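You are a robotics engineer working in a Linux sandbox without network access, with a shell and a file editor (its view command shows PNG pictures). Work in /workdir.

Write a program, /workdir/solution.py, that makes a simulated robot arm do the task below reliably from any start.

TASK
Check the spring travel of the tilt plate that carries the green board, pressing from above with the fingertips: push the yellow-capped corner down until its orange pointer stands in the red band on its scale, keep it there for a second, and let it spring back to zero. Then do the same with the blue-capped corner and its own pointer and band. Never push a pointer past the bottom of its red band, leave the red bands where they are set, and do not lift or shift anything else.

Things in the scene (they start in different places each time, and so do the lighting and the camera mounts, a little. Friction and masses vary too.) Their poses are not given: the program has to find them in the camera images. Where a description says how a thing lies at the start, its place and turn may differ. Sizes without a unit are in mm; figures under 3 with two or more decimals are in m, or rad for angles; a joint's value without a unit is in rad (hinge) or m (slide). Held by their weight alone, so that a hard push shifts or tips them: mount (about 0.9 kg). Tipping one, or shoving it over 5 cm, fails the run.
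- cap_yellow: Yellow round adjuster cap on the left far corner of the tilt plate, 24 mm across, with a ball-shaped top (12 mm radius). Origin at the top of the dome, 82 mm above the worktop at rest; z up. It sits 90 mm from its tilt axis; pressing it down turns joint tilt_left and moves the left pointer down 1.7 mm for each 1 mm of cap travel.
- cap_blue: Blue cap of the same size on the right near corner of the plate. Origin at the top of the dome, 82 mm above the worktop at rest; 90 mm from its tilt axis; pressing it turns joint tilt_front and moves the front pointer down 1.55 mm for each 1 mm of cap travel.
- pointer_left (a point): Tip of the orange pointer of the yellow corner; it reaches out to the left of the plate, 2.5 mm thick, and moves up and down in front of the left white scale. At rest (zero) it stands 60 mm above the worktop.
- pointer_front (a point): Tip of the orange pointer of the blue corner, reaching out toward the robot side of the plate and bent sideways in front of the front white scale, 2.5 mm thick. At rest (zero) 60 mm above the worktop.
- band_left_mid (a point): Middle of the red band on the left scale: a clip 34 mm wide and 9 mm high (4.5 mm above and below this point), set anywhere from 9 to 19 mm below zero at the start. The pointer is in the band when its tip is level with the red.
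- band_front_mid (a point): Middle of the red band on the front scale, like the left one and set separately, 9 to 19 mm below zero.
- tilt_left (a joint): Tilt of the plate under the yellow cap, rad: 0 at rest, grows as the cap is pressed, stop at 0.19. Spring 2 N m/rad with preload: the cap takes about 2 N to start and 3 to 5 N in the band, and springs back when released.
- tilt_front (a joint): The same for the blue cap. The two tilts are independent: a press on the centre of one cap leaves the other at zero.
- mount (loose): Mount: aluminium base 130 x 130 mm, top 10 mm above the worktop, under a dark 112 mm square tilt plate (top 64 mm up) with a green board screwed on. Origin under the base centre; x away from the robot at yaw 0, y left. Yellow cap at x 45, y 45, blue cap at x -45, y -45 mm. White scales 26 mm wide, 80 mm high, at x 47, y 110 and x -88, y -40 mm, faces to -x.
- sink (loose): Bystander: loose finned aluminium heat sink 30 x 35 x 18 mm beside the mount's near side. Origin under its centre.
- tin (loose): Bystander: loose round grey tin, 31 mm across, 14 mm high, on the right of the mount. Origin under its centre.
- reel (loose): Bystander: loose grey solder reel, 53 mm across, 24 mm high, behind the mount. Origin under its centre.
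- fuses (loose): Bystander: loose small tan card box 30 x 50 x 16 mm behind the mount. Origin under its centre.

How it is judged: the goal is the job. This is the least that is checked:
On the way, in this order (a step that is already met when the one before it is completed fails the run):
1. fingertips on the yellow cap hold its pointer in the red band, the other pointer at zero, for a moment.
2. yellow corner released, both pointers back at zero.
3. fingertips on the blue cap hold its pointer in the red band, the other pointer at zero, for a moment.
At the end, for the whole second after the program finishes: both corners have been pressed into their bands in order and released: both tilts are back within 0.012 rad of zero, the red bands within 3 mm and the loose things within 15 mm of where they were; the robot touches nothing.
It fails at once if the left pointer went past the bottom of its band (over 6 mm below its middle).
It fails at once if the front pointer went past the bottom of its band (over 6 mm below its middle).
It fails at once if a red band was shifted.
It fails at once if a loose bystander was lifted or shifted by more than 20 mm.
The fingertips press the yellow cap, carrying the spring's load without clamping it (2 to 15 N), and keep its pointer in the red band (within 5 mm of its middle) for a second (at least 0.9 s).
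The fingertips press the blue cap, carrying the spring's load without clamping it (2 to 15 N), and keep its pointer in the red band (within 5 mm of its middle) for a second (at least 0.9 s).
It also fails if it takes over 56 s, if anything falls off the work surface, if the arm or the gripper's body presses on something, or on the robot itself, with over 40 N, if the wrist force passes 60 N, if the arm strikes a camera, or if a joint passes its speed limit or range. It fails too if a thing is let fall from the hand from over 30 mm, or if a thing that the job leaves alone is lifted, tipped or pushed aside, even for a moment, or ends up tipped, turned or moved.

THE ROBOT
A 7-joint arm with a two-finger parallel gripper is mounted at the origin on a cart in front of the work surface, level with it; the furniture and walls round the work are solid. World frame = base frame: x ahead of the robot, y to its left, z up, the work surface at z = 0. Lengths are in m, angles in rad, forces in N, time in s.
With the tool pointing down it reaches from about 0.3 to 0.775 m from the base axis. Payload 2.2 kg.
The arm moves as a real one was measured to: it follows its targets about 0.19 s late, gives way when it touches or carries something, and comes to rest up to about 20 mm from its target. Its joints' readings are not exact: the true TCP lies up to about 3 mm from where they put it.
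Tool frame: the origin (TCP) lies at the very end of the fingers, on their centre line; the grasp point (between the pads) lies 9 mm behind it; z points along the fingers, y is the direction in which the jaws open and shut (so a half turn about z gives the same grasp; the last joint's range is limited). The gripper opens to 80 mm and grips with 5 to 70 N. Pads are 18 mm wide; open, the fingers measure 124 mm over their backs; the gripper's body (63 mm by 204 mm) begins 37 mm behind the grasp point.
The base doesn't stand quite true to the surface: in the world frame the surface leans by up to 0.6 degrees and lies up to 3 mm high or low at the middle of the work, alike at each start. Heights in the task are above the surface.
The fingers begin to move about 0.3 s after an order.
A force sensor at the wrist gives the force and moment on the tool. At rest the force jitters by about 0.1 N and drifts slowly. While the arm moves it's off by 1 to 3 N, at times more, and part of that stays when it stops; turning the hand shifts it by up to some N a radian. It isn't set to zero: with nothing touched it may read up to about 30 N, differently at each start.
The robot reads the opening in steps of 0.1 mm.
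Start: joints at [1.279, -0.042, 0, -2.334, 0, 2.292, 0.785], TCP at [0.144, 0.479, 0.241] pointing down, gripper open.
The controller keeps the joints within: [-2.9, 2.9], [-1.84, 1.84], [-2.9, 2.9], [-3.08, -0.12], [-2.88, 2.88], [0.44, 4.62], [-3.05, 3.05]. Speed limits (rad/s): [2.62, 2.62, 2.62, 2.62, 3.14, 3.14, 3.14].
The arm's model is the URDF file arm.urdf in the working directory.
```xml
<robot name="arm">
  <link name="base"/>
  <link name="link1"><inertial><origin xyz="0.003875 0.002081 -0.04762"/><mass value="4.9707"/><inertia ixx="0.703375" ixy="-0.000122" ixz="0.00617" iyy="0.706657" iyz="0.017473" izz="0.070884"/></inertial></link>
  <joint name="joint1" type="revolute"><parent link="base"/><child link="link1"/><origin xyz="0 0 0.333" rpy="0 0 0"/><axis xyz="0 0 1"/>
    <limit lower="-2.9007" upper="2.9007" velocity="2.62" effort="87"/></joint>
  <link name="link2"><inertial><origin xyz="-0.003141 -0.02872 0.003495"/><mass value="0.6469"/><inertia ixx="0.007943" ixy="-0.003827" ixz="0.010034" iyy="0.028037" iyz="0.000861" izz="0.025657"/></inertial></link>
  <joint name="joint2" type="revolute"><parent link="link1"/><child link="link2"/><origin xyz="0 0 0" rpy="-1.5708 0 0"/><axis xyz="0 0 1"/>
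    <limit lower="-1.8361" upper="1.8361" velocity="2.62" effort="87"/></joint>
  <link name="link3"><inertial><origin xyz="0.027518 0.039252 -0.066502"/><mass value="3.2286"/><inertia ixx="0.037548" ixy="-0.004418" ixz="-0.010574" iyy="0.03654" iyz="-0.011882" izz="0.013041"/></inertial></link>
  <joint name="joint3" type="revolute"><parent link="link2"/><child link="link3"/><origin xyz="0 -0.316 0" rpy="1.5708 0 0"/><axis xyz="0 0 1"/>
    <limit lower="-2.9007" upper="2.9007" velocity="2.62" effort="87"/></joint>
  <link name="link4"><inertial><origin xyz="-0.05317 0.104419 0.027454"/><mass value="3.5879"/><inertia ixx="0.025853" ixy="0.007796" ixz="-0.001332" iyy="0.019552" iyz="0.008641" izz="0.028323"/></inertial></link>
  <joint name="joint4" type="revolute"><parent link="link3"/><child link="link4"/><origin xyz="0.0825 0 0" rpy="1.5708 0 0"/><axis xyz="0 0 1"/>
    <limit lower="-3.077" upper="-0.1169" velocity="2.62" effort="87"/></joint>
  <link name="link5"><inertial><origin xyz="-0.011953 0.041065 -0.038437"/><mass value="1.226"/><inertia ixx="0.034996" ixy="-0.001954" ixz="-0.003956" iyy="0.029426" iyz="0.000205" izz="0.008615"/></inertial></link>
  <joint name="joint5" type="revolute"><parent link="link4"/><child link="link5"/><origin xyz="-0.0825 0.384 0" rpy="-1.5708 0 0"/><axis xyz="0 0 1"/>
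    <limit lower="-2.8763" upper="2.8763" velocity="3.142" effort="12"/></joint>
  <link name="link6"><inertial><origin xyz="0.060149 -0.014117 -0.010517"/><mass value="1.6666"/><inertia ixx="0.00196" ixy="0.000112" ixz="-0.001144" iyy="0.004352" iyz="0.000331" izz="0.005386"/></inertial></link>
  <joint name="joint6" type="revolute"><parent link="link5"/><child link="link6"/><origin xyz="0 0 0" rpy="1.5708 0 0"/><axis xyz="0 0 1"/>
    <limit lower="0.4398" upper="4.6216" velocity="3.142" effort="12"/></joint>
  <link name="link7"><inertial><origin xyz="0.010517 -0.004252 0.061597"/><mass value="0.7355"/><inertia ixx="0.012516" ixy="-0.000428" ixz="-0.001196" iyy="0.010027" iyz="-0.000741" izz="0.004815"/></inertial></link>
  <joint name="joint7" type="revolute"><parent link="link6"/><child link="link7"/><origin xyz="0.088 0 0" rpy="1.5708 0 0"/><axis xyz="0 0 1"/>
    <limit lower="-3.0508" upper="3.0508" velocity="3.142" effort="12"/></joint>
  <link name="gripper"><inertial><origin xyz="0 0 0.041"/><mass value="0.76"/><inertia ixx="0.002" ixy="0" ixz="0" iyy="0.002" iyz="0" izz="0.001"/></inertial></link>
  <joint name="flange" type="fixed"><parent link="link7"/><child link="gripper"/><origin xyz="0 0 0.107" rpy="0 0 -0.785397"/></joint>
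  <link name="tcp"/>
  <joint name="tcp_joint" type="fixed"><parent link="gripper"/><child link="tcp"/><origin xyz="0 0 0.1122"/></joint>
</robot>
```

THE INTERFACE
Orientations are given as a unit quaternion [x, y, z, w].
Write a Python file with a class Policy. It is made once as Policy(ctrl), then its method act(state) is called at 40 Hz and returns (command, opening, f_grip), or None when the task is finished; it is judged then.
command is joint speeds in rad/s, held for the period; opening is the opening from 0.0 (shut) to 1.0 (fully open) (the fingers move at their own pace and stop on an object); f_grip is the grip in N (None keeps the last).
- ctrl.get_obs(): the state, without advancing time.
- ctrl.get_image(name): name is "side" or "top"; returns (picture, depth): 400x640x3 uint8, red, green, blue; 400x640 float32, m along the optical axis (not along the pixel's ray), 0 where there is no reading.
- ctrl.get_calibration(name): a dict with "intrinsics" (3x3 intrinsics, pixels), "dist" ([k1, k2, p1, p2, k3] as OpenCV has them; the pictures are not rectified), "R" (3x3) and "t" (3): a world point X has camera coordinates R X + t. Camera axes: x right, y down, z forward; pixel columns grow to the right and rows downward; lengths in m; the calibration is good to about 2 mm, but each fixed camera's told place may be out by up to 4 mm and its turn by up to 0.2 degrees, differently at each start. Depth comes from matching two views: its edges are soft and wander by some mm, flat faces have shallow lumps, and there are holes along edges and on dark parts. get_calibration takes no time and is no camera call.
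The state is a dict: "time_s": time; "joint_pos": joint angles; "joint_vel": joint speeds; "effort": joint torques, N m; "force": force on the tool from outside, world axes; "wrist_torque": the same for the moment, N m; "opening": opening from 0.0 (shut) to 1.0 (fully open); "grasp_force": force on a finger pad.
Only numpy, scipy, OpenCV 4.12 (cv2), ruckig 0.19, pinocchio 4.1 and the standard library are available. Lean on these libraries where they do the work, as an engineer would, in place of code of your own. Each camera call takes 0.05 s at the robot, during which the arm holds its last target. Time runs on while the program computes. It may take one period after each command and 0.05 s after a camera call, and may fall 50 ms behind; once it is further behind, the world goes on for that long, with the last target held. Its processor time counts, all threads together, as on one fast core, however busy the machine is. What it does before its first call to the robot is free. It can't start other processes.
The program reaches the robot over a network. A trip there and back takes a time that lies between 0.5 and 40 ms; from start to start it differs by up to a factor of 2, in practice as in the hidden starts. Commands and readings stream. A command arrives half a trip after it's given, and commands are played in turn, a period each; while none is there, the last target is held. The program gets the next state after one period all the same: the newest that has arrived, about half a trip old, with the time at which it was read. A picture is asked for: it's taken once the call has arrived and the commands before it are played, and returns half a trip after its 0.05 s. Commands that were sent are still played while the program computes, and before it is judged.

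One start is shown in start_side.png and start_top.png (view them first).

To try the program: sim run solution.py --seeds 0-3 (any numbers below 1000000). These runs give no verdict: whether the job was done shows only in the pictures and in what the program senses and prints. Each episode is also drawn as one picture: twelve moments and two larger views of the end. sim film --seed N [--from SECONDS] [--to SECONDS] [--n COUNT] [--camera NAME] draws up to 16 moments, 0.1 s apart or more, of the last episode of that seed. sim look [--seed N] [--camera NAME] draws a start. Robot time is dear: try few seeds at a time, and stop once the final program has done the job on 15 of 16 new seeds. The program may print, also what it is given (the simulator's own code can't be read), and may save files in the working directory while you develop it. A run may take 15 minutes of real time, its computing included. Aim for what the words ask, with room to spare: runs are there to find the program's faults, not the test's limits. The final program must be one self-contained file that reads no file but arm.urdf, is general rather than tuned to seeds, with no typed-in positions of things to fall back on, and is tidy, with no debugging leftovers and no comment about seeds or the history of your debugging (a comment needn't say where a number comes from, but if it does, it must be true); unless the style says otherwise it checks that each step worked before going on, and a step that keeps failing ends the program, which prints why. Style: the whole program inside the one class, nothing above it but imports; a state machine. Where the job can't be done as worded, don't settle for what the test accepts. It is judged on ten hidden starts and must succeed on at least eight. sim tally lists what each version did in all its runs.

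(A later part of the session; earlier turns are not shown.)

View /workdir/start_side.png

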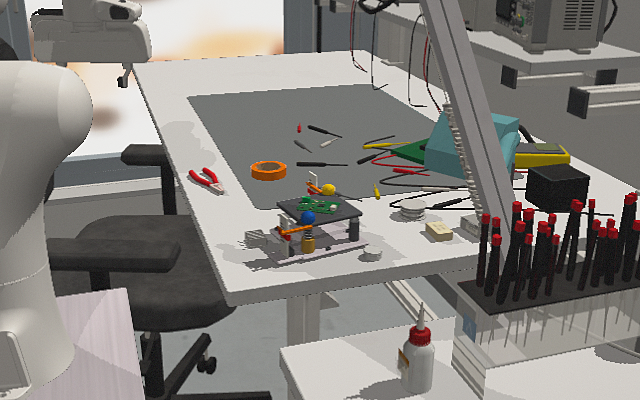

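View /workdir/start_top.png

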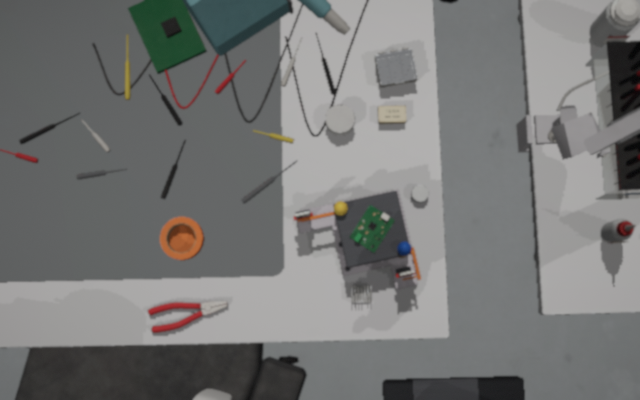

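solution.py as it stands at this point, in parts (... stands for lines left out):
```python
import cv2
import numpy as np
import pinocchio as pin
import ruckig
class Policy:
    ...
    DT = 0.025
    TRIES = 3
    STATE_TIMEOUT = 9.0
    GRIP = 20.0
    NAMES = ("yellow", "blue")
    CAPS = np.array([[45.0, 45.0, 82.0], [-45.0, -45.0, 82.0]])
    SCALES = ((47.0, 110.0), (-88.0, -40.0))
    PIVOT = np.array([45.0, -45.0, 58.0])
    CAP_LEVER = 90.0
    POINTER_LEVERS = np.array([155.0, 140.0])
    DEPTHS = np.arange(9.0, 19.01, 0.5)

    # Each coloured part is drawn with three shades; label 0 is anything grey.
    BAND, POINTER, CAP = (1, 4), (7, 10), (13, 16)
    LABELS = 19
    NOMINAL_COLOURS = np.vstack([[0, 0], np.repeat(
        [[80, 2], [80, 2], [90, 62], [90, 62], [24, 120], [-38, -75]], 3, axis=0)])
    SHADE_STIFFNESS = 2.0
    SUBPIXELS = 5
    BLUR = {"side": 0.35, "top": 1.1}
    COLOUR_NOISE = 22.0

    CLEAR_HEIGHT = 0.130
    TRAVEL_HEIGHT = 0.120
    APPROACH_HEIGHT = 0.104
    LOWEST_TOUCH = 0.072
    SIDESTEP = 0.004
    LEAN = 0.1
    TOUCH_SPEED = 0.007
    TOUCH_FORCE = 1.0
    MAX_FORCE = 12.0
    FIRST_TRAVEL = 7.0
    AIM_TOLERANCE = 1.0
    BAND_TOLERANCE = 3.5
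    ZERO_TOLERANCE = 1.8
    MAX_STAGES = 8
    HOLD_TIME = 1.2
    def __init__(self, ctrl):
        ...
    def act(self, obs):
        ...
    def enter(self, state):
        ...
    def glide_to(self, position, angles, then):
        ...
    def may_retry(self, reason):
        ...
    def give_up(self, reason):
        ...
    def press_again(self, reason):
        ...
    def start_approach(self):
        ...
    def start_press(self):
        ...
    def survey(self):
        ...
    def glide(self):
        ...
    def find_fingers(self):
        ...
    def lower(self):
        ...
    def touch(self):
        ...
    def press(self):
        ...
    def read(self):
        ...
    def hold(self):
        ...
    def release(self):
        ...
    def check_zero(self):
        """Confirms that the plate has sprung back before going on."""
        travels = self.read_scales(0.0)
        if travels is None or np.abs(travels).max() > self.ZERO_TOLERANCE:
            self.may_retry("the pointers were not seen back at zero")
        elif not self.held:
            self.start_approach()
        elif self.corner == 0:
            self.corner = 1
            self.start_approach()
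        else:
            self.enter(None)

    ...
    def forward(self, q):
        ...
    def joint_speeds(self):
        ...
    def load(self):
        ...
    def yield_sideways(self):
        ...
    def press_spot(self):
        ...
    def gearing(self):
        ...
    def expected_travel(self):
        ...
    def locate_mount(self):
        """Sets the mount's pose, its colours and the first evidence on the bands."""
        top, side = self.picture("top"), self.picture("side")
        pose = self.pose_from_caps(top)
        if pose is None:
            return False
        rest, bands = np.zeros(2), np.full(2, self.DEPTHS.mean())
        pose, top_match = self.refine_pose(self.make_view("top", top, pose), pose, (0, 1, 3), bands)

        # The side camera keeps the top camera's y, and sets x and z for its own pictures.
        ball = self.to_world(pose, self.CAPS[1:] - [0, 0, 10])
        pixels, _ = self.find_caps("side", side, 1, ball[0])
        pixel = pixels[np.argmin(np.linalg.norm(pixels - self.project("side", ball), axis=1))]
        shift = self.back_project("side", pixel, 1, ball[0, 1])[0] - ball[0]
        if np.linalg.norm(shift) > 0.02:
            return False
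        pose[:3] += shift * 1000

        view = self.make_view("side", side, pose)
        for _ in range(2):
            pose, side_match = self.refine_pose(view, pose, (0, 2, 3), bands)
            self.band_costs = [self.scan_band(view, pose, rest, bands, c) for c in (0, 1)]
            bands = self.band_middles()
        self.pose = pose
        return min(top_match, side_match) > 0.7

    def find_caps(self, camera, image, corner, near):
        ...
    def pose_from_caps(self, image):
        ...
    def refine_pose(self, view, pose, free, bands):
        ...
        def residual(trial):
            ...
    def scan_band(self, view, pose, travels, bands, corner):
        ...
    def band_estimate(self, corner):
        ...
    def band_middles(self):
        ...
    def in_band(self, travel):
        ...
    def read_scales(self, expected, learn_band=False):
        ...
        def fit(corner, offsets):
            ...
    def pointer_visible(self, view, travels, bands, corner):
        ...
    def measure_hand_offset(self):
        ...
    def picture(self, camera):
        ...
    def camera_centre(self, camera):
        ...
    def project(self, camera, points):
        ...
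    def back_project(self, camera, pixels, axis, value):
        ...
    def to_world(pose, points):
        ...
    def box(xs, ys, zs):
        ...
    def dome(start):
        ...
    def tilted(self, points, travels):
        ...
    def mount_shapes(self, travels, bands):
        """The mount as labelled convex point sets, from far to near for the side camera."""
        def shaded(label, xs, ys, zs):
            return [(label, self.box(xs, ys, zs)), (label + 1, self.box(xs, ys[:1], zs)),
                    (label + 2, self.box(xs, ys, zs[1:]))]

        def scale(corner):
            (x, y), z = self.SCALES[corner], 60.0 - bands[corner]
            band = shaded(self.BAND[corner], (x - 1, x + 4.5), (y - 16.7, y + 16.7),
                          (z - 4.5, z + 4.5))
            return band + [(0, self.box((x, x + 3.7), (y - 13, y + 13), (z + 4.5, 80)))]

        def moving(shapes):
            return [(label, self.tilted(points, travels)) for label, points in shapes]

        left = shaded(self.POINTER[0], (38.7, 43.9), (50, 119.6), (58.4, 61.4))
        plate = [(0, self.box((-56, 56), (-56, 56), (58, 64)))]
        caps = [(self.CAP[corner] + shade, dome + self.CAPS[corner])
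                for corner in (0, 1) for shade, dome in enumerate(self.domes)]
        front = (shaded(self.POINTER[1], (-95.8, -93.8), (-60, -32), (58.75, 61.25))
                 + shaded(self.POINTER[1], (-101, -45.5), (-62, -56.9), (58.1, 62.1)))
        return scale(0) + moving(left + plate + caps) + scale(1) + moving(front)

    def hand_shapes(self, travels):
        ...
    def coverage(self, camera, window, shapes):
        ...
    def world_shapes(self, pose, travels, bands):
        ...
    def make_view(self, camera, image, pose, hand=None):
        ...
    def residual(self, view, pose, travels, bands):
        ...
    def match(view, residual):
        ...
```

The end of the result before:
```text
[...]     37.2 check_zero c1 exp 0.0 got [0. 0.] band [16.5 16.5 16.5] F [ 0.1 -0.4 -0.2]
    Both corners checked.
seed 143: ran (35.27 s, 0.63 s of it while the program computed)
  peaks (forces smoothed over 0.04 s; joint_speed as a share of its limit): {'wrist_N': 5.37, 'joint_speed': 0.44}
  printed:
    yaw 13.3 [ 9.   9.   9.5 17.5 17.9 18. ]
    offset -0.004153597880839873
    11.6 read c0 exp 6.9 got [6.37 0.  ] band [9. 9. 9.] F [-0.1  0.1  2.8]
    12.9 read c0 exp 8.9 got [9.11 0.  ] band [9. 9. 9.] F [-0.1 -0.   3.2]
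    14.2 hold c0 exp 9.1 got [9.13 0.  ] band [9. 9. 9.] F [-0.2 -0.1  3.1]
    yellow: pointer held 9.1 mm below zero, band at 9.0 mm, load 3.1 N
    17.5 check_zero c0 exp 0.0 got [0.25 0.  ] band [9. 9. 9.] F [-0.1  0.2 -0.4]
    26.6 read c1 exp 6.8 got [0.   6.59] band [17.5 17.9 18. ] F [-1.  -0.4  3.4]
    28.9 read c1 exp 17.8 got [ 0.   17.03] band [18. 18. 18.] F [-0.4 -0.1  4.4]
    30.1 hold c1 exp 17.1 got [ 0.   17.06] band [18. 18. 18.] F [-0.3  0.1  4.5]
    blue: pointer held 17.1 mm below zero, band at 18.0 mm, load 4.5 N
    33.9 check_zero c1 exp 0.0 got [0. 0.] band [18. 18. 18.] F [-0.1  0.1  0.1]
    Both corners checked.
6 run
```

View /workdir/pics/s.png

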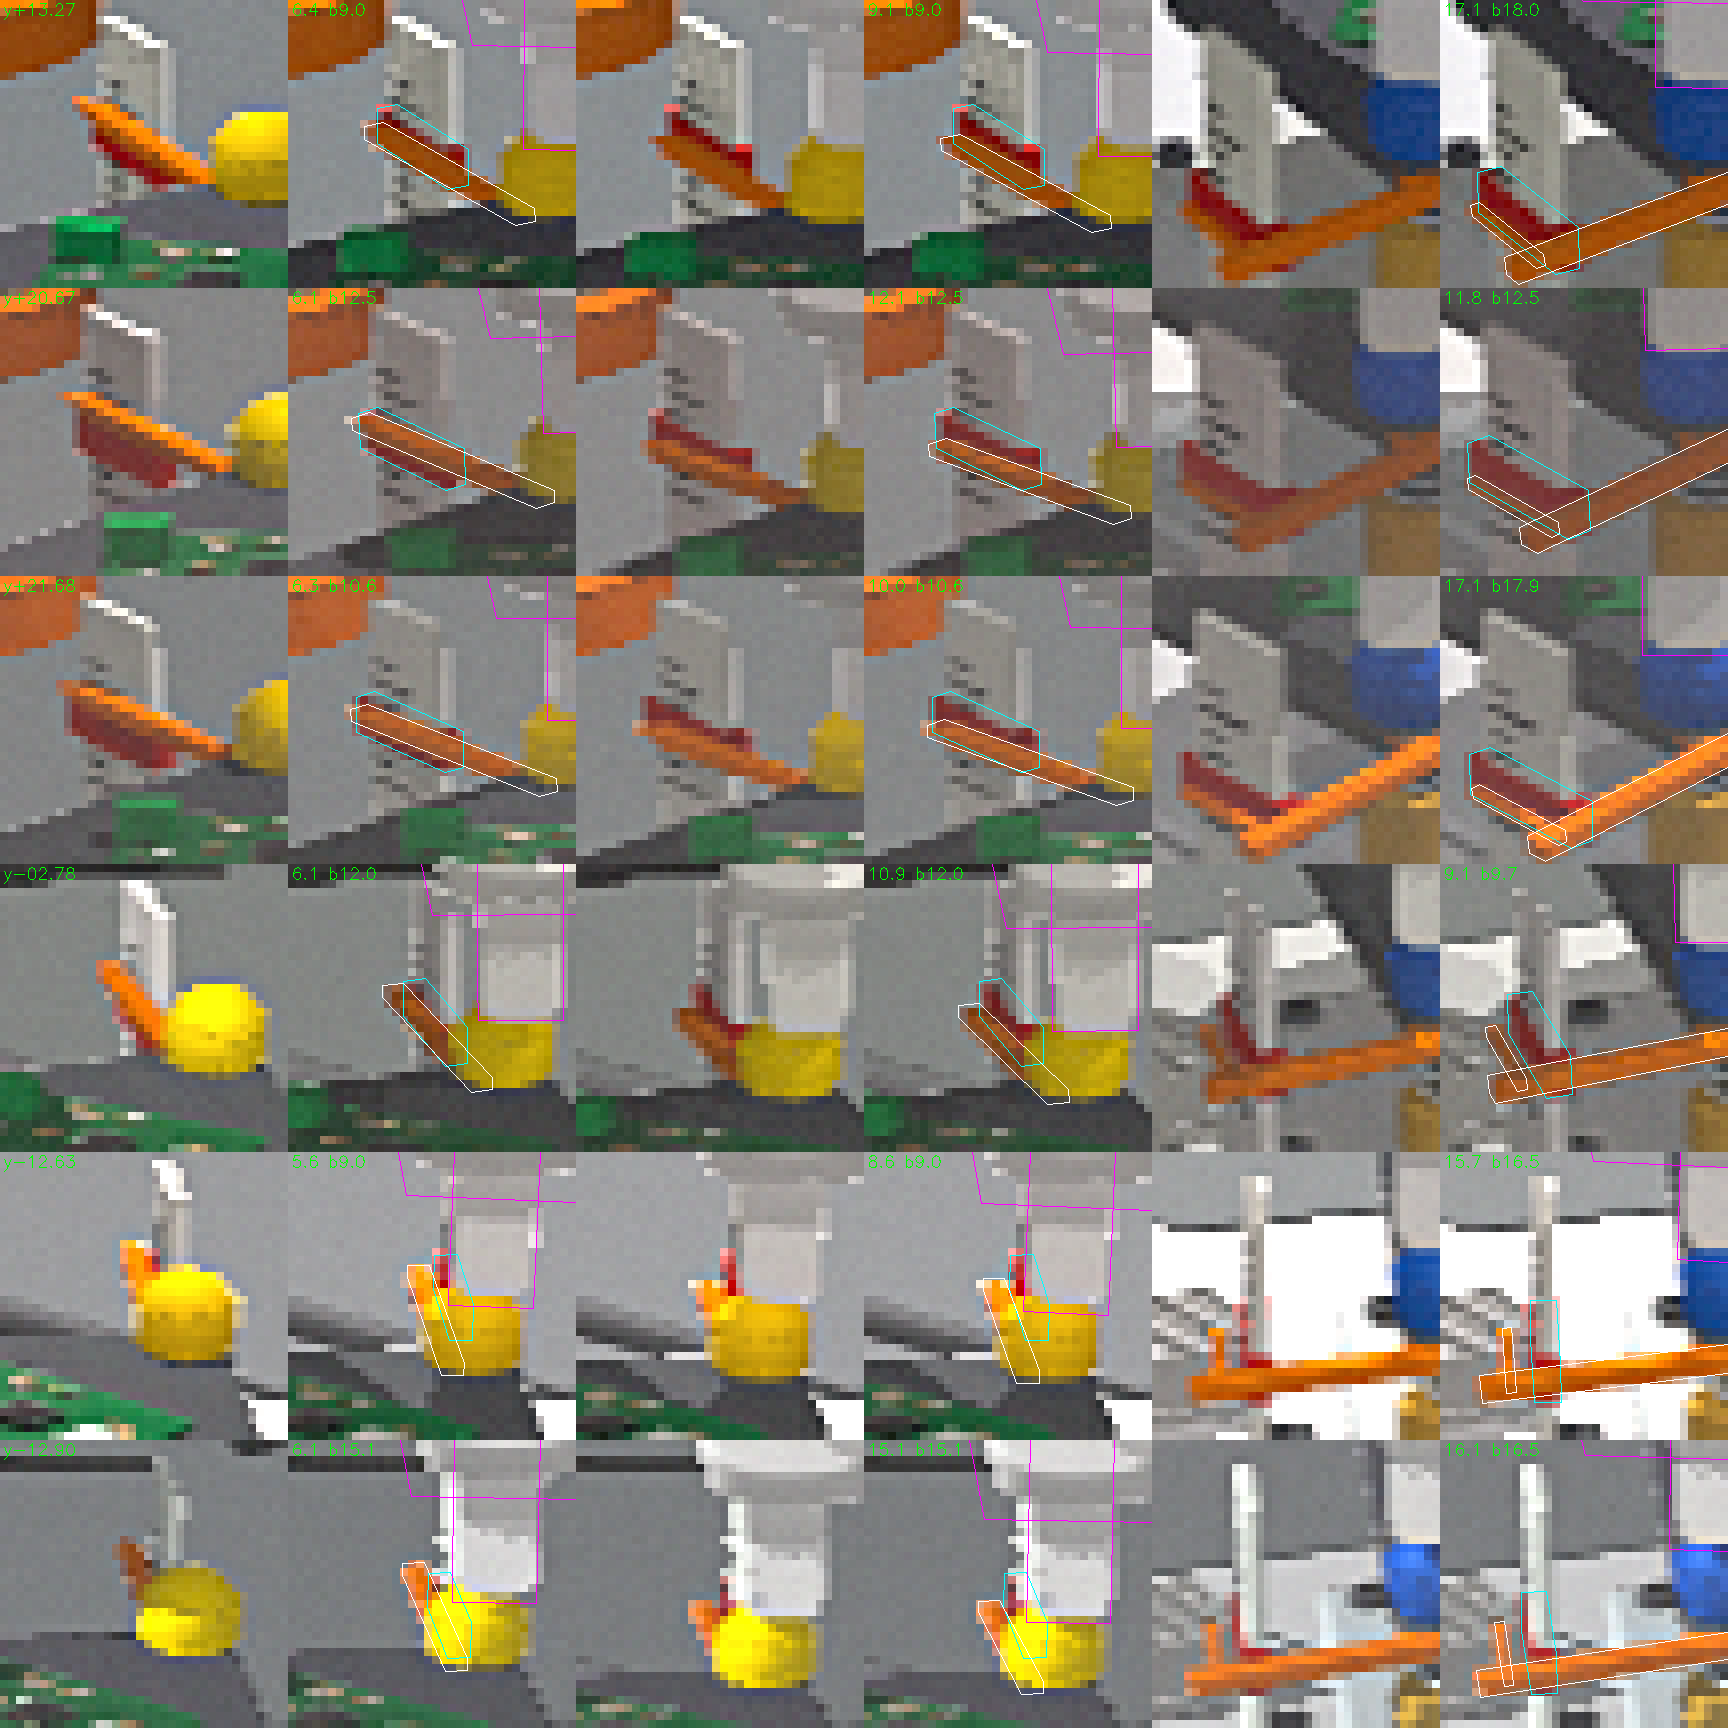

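```bash
cd /workdir; python3 - <<'E'
s=open('solution.py').read()
def rep(a,b):
    global s
    assert s.count(a)==1,(s.count(a),a); s=s.replace(a,b)
rep("np.abs(travels).max() >","travels.max() >")
rep('''Sets the mount's pose, its colours and the first evidence on the bands.''','''Sets the mount's pose and the first evidence on the bands; False if not found.''')
rep("from far to near for the side camera","in drawing order for the side camera")
rep("    NOMINAL_COLOURS =","    # R-G and G-B of each label, up to a common gain.\n    NOMINAL_COLOURS =")
open('solution.py','w').write(s)
E
sed -n 1,290p solution.py; awk 'length>100' solution.py; sim run solution.py --seeds 5000-5007 | grep -v drawn
```

```text
import cv2
import numpy as np
import pinocchio as pin
import ruckig


class Policy:
    """Presses each cap of the tilt plate until its pointer stands in its red band.

    The mount, the pointers and the bands are measured by drawing a model of
    them and comparing its colours with the camera's. The left band can be
    hidden until its pointer moves, so a press goes down in stages, each only
    as deep as is safe for every band height that the pictures still allow.

    Robot quantities are in m. The mount's model, its pose (x, y, z, yaw in
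    rad), the pointers' travel and the bands' depth below zero are in mm.
    Corner 0 is the yellow one, corner 1 the blue one.
    """

    DT = 0.025
    TRIES = 3
    STATE_TIMEOUT = 9.0
    GRIP = 20.0

    NAMES = ("yellow", "blue")
    CAPS = np.array([[45.0, 45.0, 82.0], [-45.0, -45.0, 82.0]])
    SCALES = ((47.0, 110.0), (-88.0, -40.0))
    PIVOT = np.array([45.0, -45.0, 58.0])
    CAP_LEVER = 90.0
    POINTER_LEVERS = np.array([155.0, 140.0])
    DEPTHS = np.arange(9.0, 19.01, 0.5)

    # Each coloured part is drawn with three shades; label 0 is anything grey.
    BAND, POINTER, CAP = (1, 4), (7, 10), (13, 16)
    LABELS = 19
    # R-G and G-B of each label, up to a common gain.
    NOMINAL_COLOURS = np.vstack([[0, 0], np.repeat(
        [[80, 2], [80, 2], [90, 62], [90, 62], [24, 120], [-38, -75]], 3, axis=0)])
    SHADE_STIFFNESS = 2.0
    SUBPIXELS = 5
    BLUR = {"side": 0.35, "top": 1.1}
    COLOUR_NOISE = 22.0

    CLEAR_HEIGHT = 0.130
    TRAVEL_HEIGHT = 0.120
    APPROACH_HEIGHT = 0.104
    LOWEST_TOUCH = 0.072
    SIDESTEP = 0.004
    LEAN = 0.1
    TOUCH_SPEED = 0.007
    TOUCH_FORCE = 1.0
    MAX_FORCE = 12.0

    FIRST_TRAVEL = 7.0
    AIM_TOLERANCE = 1.0
    BAND_TOLERANCE = 3.5
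    ZERO_TOLERANCE = 1.8
    MAX_STAGES = 8
    HOLD_TIME = 1.2

    def __init__(self, ctrl):
        self.ctrl = ctrl
        self.model = pin.buildModelFromUrdf("arm.urdf")
        self.data = self.model.createData()
        self.tcp_frame = self.model.getFrameId("tcp")
        self.cal = {name: ctrl.get_calibration(name) for name in ("side", "top")}
        self.domes = [self.dome(start) for start in (-0.52, 0.35, 0.9)]

        self.now = self.tcp = self.shut = None
        self.forces, self.force_zero = [], np.zeros(3)
        self.q_target = None
        self.command = None             # x, y, z, yaw, lean
        self.path = self.after_glide = None

        self.pose = None
        self.band_costs = None          # per corner, the misfit at each of DEPTHS
        self.across = None              # level direction to the right in the side picture
        self.press_angles = None
        self.hand_offset = None

        self.corner = 0
        self.touching = self.held = False
        self.touch_height = self.travel_height = self.hold_start = None
        self.travel = self.aim = 0.0
        self.stages = 0

        self.failures, self.error = {}, None
        self.state, self.ticks = self.survey, 0

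    def act(self, obs):
        self.now = obs["time_s"]
        self.tcp = self.forward(obs["joint_pos"])
        self.forces.append(np.array(obs["force"]))
        self.shut = obs["opening"] < 0.03
        if self.q_target is None:
            self.q_target = np.array(obs["joint_pos"])
            yaw = np.arctan2(self.tcp.rotation[1, 0], self.tcp.rotation[0, 0])
            self.command = np.r_[self.tcp.translation, yaw, 0.0]

        self.ticks += 1
        if self.ticks * self.DT > self.STATE_TIMEOUT:
            self.give_up(f"step '{self.state.__name__}' timed out")
        elif self.touching and not self.error and np.linalg.norm(self.load()) > self.MAX_FORCE:
            self.give_up("the cap pushes back too hard")
        if self.state is not None:
            self.state()
        if self.state is None:
            print(f"Stopped: {self.error}." if self.error else "Both corners checked.")
            return None
        return self.joint_speeds(), 0.0, self.GRIP

    # ------------------------------------------------------------ transitions

    def enter(self, state):
        self.state, self.ticks = state, 0

    def glide_to(self, position, angles, then):
        """Starts a smooth move of the commanded pose, followed by state `then`."""
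        request = ruckig.InputParameter(5)
        request.current_position = list(self.command)
        request.target_position = [*position, *angles]
        request.max_velocity = [0.25, 0.25, 0.12, 1.4, 0.5]
        request.max_acceleration = [0.5, 0.5, 0.3, 3.5, 1.5]
        request.max_jerk = [2.5, 2.5, 2.0, 20.0, 10.0]
        self.path = ruckig.Trajectory(5)
        ruckig.Ruckig(5).calculate(request, self.path)
        self.after_glide = then
        self.enter(self.glide)

    def may_retry(self, reason):
        """Counts a failure, and gives up if the same one keeps coming back."""
        key = (self.corner, reason)
        self.failures[key] = self.failures.get(key, 0) + 1
        if self.failures[key] >= self.TRIES:
            self.give_up(reason)
            return False
        print(f"Trying again: {reason}.")
        return True

    def give_up(self, reason):
        """Ends the program, after letting go of the cap if one is pressed."""
        let_go = self.touching and not self.error
        self.error = self.error or reason
        self.enter(self.release if let_go else None)

    def press_again(self, reason):
        if self.may_retry(reason):
            self.enter(self.release)

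    def start_approach(self):
        self.held, self.stages = False, 0
        self.glide_to([*self.press_spot(), self.TRAVEL_HEIGHT], self.press_angles, self.lower)

    def start_press(self):
        """Takes the present height for the top of the cap, and begins with a safe travel."""
        self.touching = True
        self.touch_height = self.travel_height = self.tcp.translation[2]
        self.travel, self.aim = 0.0, self.FIRST_TRAVEL
        self.enter(self.press)

    # ----------------------------------------------------------------- states

    def survey(self):
        """Finds the mount and takes a first reading of both bands."""
        if not self.locate_mount():
            self.may_retry("the mount was not recognised in the pictures")
            return
        cap = self.to_world(self.pose, self.CAPS[:1])[0]
        sight = cap[:2] - self.camera_centre("side")[:2]
        sight_yaw = np.arctan2(sight[1], sight[0])
        self.across = np.array([np.sin(sight_yaw), -np.cos(sight_yaw)])
        # The hand hides least with its jaws along the line of sight, leaning from the camera.
        self.press_angles = (sight_yaw - np.pi / 2, self.LEAN)
        self.glide_to([*cap[:2], self.CLEAR_HEIGHT], (sight_yaw, 0.0), self.find_fingers)

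    def glide(self):
        time = self.ticks * self.DT
        self.command = np.array(self.path.at_time(min(time, self.path.duration))[0])
        if time > self.path.duration + 0.25:
            self.enter(self.after_glide)

    def find_fingers(self):
        """Measures the sideways offset between the arm's readings and the side camera."""
        if self.ticks < 10:
            return
        self.hand_offset = self.measure_hand_offset() if self.shut else None
        if self.hand_offset is not None:
            self.start_approach()
        elif self.may_retry("the shut fingertips were not found in the side picture"):
            self.glide_to(self.command[:3] + [0, 0, 0.012], self.command[3:], self.find_fingers)

    def lower(self):
        """Centres the fingertips over the cap, a little above it."""
        error = np.r_[self.press_spot(), self.APPROACH_HEIGHT] - self.tcp.translation
        self.command[:3] += np.clip(3.0 * error, -0.02, 0.02) * self.DT
        if np.linalg.norm(error[:2]) < 0.0015 and error[2] > -0.002:
            self.enter(self.touch)

    def touch(self):
        """Creeps down until the force steps up; the spring's preload keeps the cap still."""
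        self.command[:2] += 3.0 * (self.press_spot() - self.tcp.translation[:2]) * self.DT
        self.command[2] -= self.TOUCH_SPEED * self.DT
        if self.ticks < 30:
            return
        self.force_zero = np.median(self.forces[-min(self.ticks, 80):-14], axis=0)
        if self.load()[2] > self.TOUCH_FORCE:
            self.start_press()
        elif self.tcp.translation[2] < self.LOWEST_TOUCH:
            self.touching, self.touch_height = True, self.CAPS[self.corner, 2] / 1000
            self.press_again(f"the {self.NAMES[self.corner]} cap was not felt")

    def press(self):
        """Moves the pointer to the travel aimed at, by the arm's own readings."""
        remaining = (self.aim - self.expected_travel()) / self.gearing() / 1000
        self.yield_sideways()
        if abs(remaining) < 0.0003:
            self.enter(self.read)
        else:
            speed = np.clip(2.0 * abs(remaining), 0.0015, 0.007)
            self.command[2] -= np.sign(remaining) * speed * self.DT

    def read(self):
        """Reads pointer and band at rest, then presses on or starts the hold."""
        if self.ticks < 10:
            return
        name = self.NAMES[self.corner]
        expected = self.expected_travel()
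        travels = self.read_scales(expected, learn_band=True)
        if travels is None:
            self.may_retry(f"the {name} corner's pointer could not be read")
            return
        slipped = self.travel > 0 and abs(travels[self.corner] - expected) > 4.0
        self.travel, self.travel_height = travels[self.corner], self.tcp.translation[2]
        unmoved = self.travel < self.ZERO_TOLERANCE
        self.stages += 1
        shallowest, middle, deepest = self.band_estimate(self.corner)
        self.aim = min(middle, shallowest + self.BAND_TOLERANCE - self.AIM_TOLERANCE)
        if unmoved and self.load()[2] < self.TOUCH_FORCE and self.travel_height > self.LOWEST_TOUCH:
            # The force step was not the cap: it is still further down.
            self.start_press()
        elif unmoved or slipped:
            self.press_again(f"the {name} corner's pointer does not follow the fingertips")
        elif travels[1 - self.corner] > self.ZERO_TOLERANCE:
            self.press_again(f"pressing the {name} cap moves the other pointer")
        elif abs(self.aim - self.travel) <= self.AIM_TOLERANCE and self.in_band(self.travel):
            self.hold_start = self.now
            self.enter(self.hold)
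        elif self.stages < self.MAX_STAGES:
            self.enter(self.press)
        else:
            self.give_up(f"the {name} corner's pointer could not be set in its band "
                         f"({shallowest:.1f} to {deepest:.1f} mm below zero)")

    def hold(self):
        """Keeps still, and confirms that the pointer has stayed in the band under load."""
        if self.now - self.hold_start < self.HOLD_TIME:
            return
        name = self.NAMES[self.corner]
        travels = self.read_scales(self.expected_travel())
        if (travels is None or not self.in_band(travels[self.corner])
                or self.load()[2] < self.TOUCH_FORCE):
            if self.may_retry(f"the {name} corner did not stay in its band"):
                self.enter(self.read)
            return
        print(f"{name}: pointer held {travels[self.corner]:.1f} mm below zero, band at "
              f"{self.band_estimate(self.corner)[1]:.1f} mm, load {self.load()[2]:.1f} N")
        self.held = True
        self.enter(self.release)

    def release(self):
        """Rises slowly until the cap is free, then lifts clear."""
        self.yield_sideways()
        self.command[2] += 0.012 * self.DT
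        if self.tcp.translation[2] > self.touch_height + 0.002:
            self.touching = False
            self.glide_to([*self.command[:2], self.CLEAR_HEIGHT], self.press_angles,
                          None if self.error else self.check_zero)

    def check_zero(self):
        """Confirms that the plate has sprung back before going on."""
        travels = self.read_scales(0.0)
        if travels is None or travels.max() > self.ZERO_TOLERANCE:
            self.may_retry("the pointers were not seen back at zero")
        elif not self.held:
            self.start_approach()
        elif self.corner == 0:
            self.corner = 1
            self.start_approach()
        else:
            self.enter(None)
seed 5000: ran (37.7 s, 0.67 s of it while the program computed)
  peaks (forces smoothed over 0.04 s; joint_speed as a share of its limit): {'wrist_N': 4.7, 'joint_speed': 0.42}
  printed:
    yellow: pointer held 14.3 mm below zero, band at 14.2 mm, load 3.8 N
    blue: pointer held 14.4 mm below zero, band at 15.0 mm, load 4.0 N
    Both corners checked.
seed 5001: ran (39.56 s, 0.82 s of it while the program computed)
  peaks (forces smoothed over 0.04 s; joint_speed as a share of its limit): {'wrist_N': 5.11, 'joint_speed': 0.42}
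  printed:
    yellow: pointer held 16.7 mm below zero, band at 18.2 mm, load 4.4 N
    blue: pointer held 17.7 mm below zero, band at 18.4 mm, load 4.7 N
    Both corners checked.
seed 5002: ran (35.25 s, 0.52 s of it while the program computed)
  peaks (forces smoothed over 0.04 s; joint_speed as a share of its limit): {'wrist_N': 4.54, 'joint_speed': 0.43}
  printed:
    yellow: pointer held 12.0 mm below zero, band at 12.0 mm, load 3.7 N
    blue: pointer held 11.0 mm below zero, band at 11.4 mm, load 4.0 N
    Both corners checked.
seed 5003: ran (37.41 s, 0.72 s of it while the program computed)
  peaks (forces smoothed over 0.04 s; joint_speed as a share of its limit): {'wrist_N': 4.66, 'joint_speed': 0.42}
  printed:
    yellow: pointer held 16.6 mm below zero, band at 17.0 mm, load 4.4 N
    blue: pointer held 11.4 mm below zero, band at 12.0 mm, load 3.8 N
    Both corners checked.
seed 5004: ran (36.13 s, 0.57 s of it while the program computed)
  peaks (forces smoothed over 0.04 s; joint_speed as a share of its limit): {'wrist_N': 4.84, 'joint_speed': 0.43}
  printed:
    yellow: pointer held 17.1 mm below zero, band at 17.8 mm, load 4.2 N
    blue: pointer held 10.6 mm below zero, band at 11.0 mm, load 3.9 N
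    Both corners checked.
seed 5005: ran (35.64 s, 0.51 s of it while the program computed)
  peaks (forces smoothed over 0.04 s; joint_speed as a share of its limit): {'wrist_N': 4.85, 'joint_speed': 0.43}
  printed:
    yellow: pointer held 13.1 mm below zero, band at 14.0 mm, load 3.9 N
    blue: pointer held 14.2 mm below zero, band at 15.0 mm, load 4.4 N
    Both corners checked.
seed 5006: ran (35.51 s, 0.6 s of it while the program computed)
  peaks (forces smoothed over 0.04 s; joint_speed as a share of its limit): {'wrist_N': 4.81, 'joint_speed': 0.43}
  printed:
    yellow: pointer held 11.3 mm below zero, band at 11.7 mm, load 3.3 N
    blue: pointer held 12.7 mm below zero, band at 13.5 mm, load 4.1 N
    Both corners checked.
seed 5007: ran (38.73 s, 0.64 s of it while the program computed)
  peaks (forces smoothed over 0.04 s; joint_speed as a share of its limit): {'wrist_N': 5.62, 'joint_speed': 0.43}
  printed:
    yellow: pointer held 16.9 mm below zero, band at 17.0 mm, load 4.4 N
    blue: pointer held 18.1 mm below zero, band at 19.0 mm, load 4.7 N
    Both corners checked.
8 run
```

```bash
cd /workdir; sim run solution.py --seeds 5008-5015 | cut -c1-140; sim tally; cp $(ls -t pics/film_*_5009.png | head -1) pics/t.png
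```

View /workdir/pics/t.png

```text
seed 5008: ran (35.77 s, 0.56 s of it while the program computed)
  peaks (forces smoothed over 0.04 s; joint_speed as a share of its limit): {'wrist_N': 4.95, 'joint_speed': 0.42}
  printed:
    yellow: pointer held 9.2 mm below zero, band at 9.6 mm, load 3.3 N
    blue: pointer held 12.4 mm below zero, band at 13.0 mm, load 4.0 N
    Both corners checked.
seed 5009: ran (38.22 s, 0.76 s of it while the program computed)
  peaks (forces smoothed over 0.04 s; joint_speed as a share of its limit): {'wrist_N': 5.21, 'joint_speed': 0.43}
  printed:
    yellow: pointer held 18.7 mm below zero, band at 18.0 mm, load 4.5 N
    blue: pointer held 12.4 mm below zero, band at 13.3 mm, load 3.9 N
    Both corners checked.
seed 5010: ran (40.16 s, 0.82 s of it while the program computed)
  peaks (forces smoothed over 0.04 s; joint_speed as a share of its limit): {'wrist_N': 5.36, 'joint_speed': 0.42}
  printed:
    yellow: pointer held 17.2 mm below zero, band at 17.9 mm, load 4.6 N
    blue: pointer held 16.9 mm below zero, band at 17.0 mm, load 4.8 N
    Both corners checked.
seed 5011: ran (35.95 s, 0.74 s of it while the program computed)
  peaks (forces smoothed over 0.04 s; joint_speed as a share of its limit): {'wrist_N': 4.59, 'joint_speed': 0.42}
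  printed:
    yellow: pointer held 13.1 mm below zero, band at 14.1 mm, load 3.9 N
    blue: pointer held 11.4 mm below zero, band at 12.0 mm, load 3.8 N
    Both corners checked.
seed 5012: ran (35.33 s, 0.53 s of it while the program computed)
  peaks (forces smoothed over 0.04 s; joint_speed as a share of its limit): {'wrist_N': 4.39, 'joint_speed': 0.42}
  printed:
    yellow: pointer held 8.7 mm below zero, band at 9.0 mm, load 3.3 N
    blue: pointer held 10.0 mm below zero, band at 10.5 mm, load 3.6 N
    Both corners checked.
seed 5013: ran (37.02 s, 0.88 s of it while the program computed)
  peaks (forces smoothed over 0.04 s; joint_speed as a share of its limit): {'wrist_N': 4.64, 'joint_speed': 0.42}
  printed:
    yellow: pointer held 15.3 mm below zero, band at 15.3 mm, load 4.1 N
    blue: pointer held 10.3 mm below zero, band at 10.9 mm, load 3.8 N
    Both corners checked.
seed 5014: ran (37.03 s, 0.67 s of it while the program computed)
  peaks (forces smoothed over 0.04 s; joint_speed as a share of its limit): {'wrist_N': 4.52, 'joint_speed': 0.42}
  printed:
    yellow: pointer held 17.1 mm below zero, band at 17.5 mm, load 4.2 N
    blue: pointer held 8.7 mm below zero, band at 9.0 mm, load 3.3 N
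    Both corners checked.
seed 5015: ran (38.98 s, 0.8 s of it while the program computed)
  peaks (forces smoothed over 0.04 s; joint_speed as a share of its limit): {'wrist_N': 5.45, 'joint_speed': 0.43}
  printed:
    yellow: pointer held 17.1 mm below zero, band at 18.0 mm, load 4.4 N
    blue: pointer held 18.6 mm below zero, band at 18.6 mm, load 5.0 N
    Both corners checked.
seed 5008 drawn, picture: /workdir/pics/film_46_5008.png
seed 5009 drawn, picture: /workdir/pics/film_46_5009.png
seed 5010 drawn, picture: /workdir/pics/film_46_5010.png
seed 5011 drawn, picture: /workdir/pics/film_46_5011.png
seed 5012 drawn, picture: /workdir/pics/film_46_5012.png
seed 5013 drawn, picture: /workdir/pics/film_46_5013.png
seed 5014 drawn, picture: /workdir/pics/film_46_5014.png
seed 5015 drawn, picture: /workdir/pics/film_46_5015.png
8 run
version 1, cap.py: 6 runs, on seeds 0-5; peak wrist force 0 N, highest fall 0 mm, largest shift of a thing to be left alone 0 mm
version 2, e1.py: 2 runs, on seeds 2-3; peak wrist force 5 N, highest fall 0 mm, largest shift of a thing to be left alone 0 mm
version 3, cap.py: 8 runs, on seeds 10-11,22,32,43-45,52; peak wrist force 0 N, highest fall 0 mm, largest shift of a thing to be left alone 0 mm
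version 4, dev.py: 3 runs, on seeds 3,11,52; peak wrist force 6 N, highest fall 0 mm, largest shift of a thing to be left alone 0 mm
version 5, dev.py: 5 runs, on seeds 1,10,32,44,52; peak wrist force 5 N, highest fall 0 mm, largest shift of a thing to be left alone 0 mm
version 6, dev.py: 6 runs, on seeds 34,44,112,132,143,151; peak wrist force 5 N, highest fall 0 mm, largest shift of a thing to be left alone 0 mm
version 7, solution.py as it stands: 16 runs, on seeds 5000-5015; peak wrist force 6 N, highest fall 0 mm, largest shift of a thing to be left alone 0 mm
```

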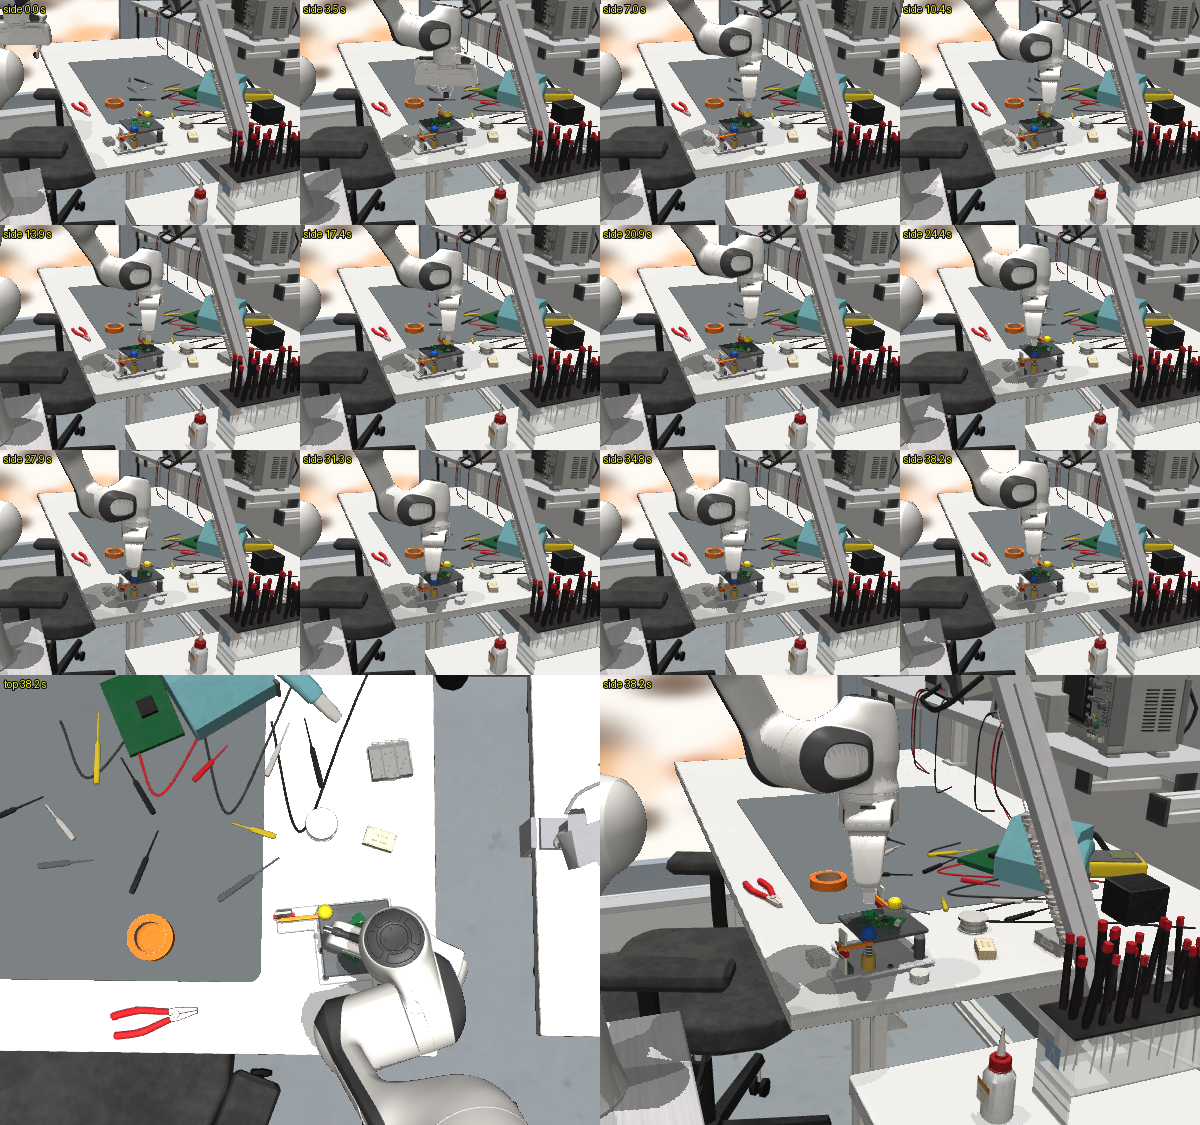

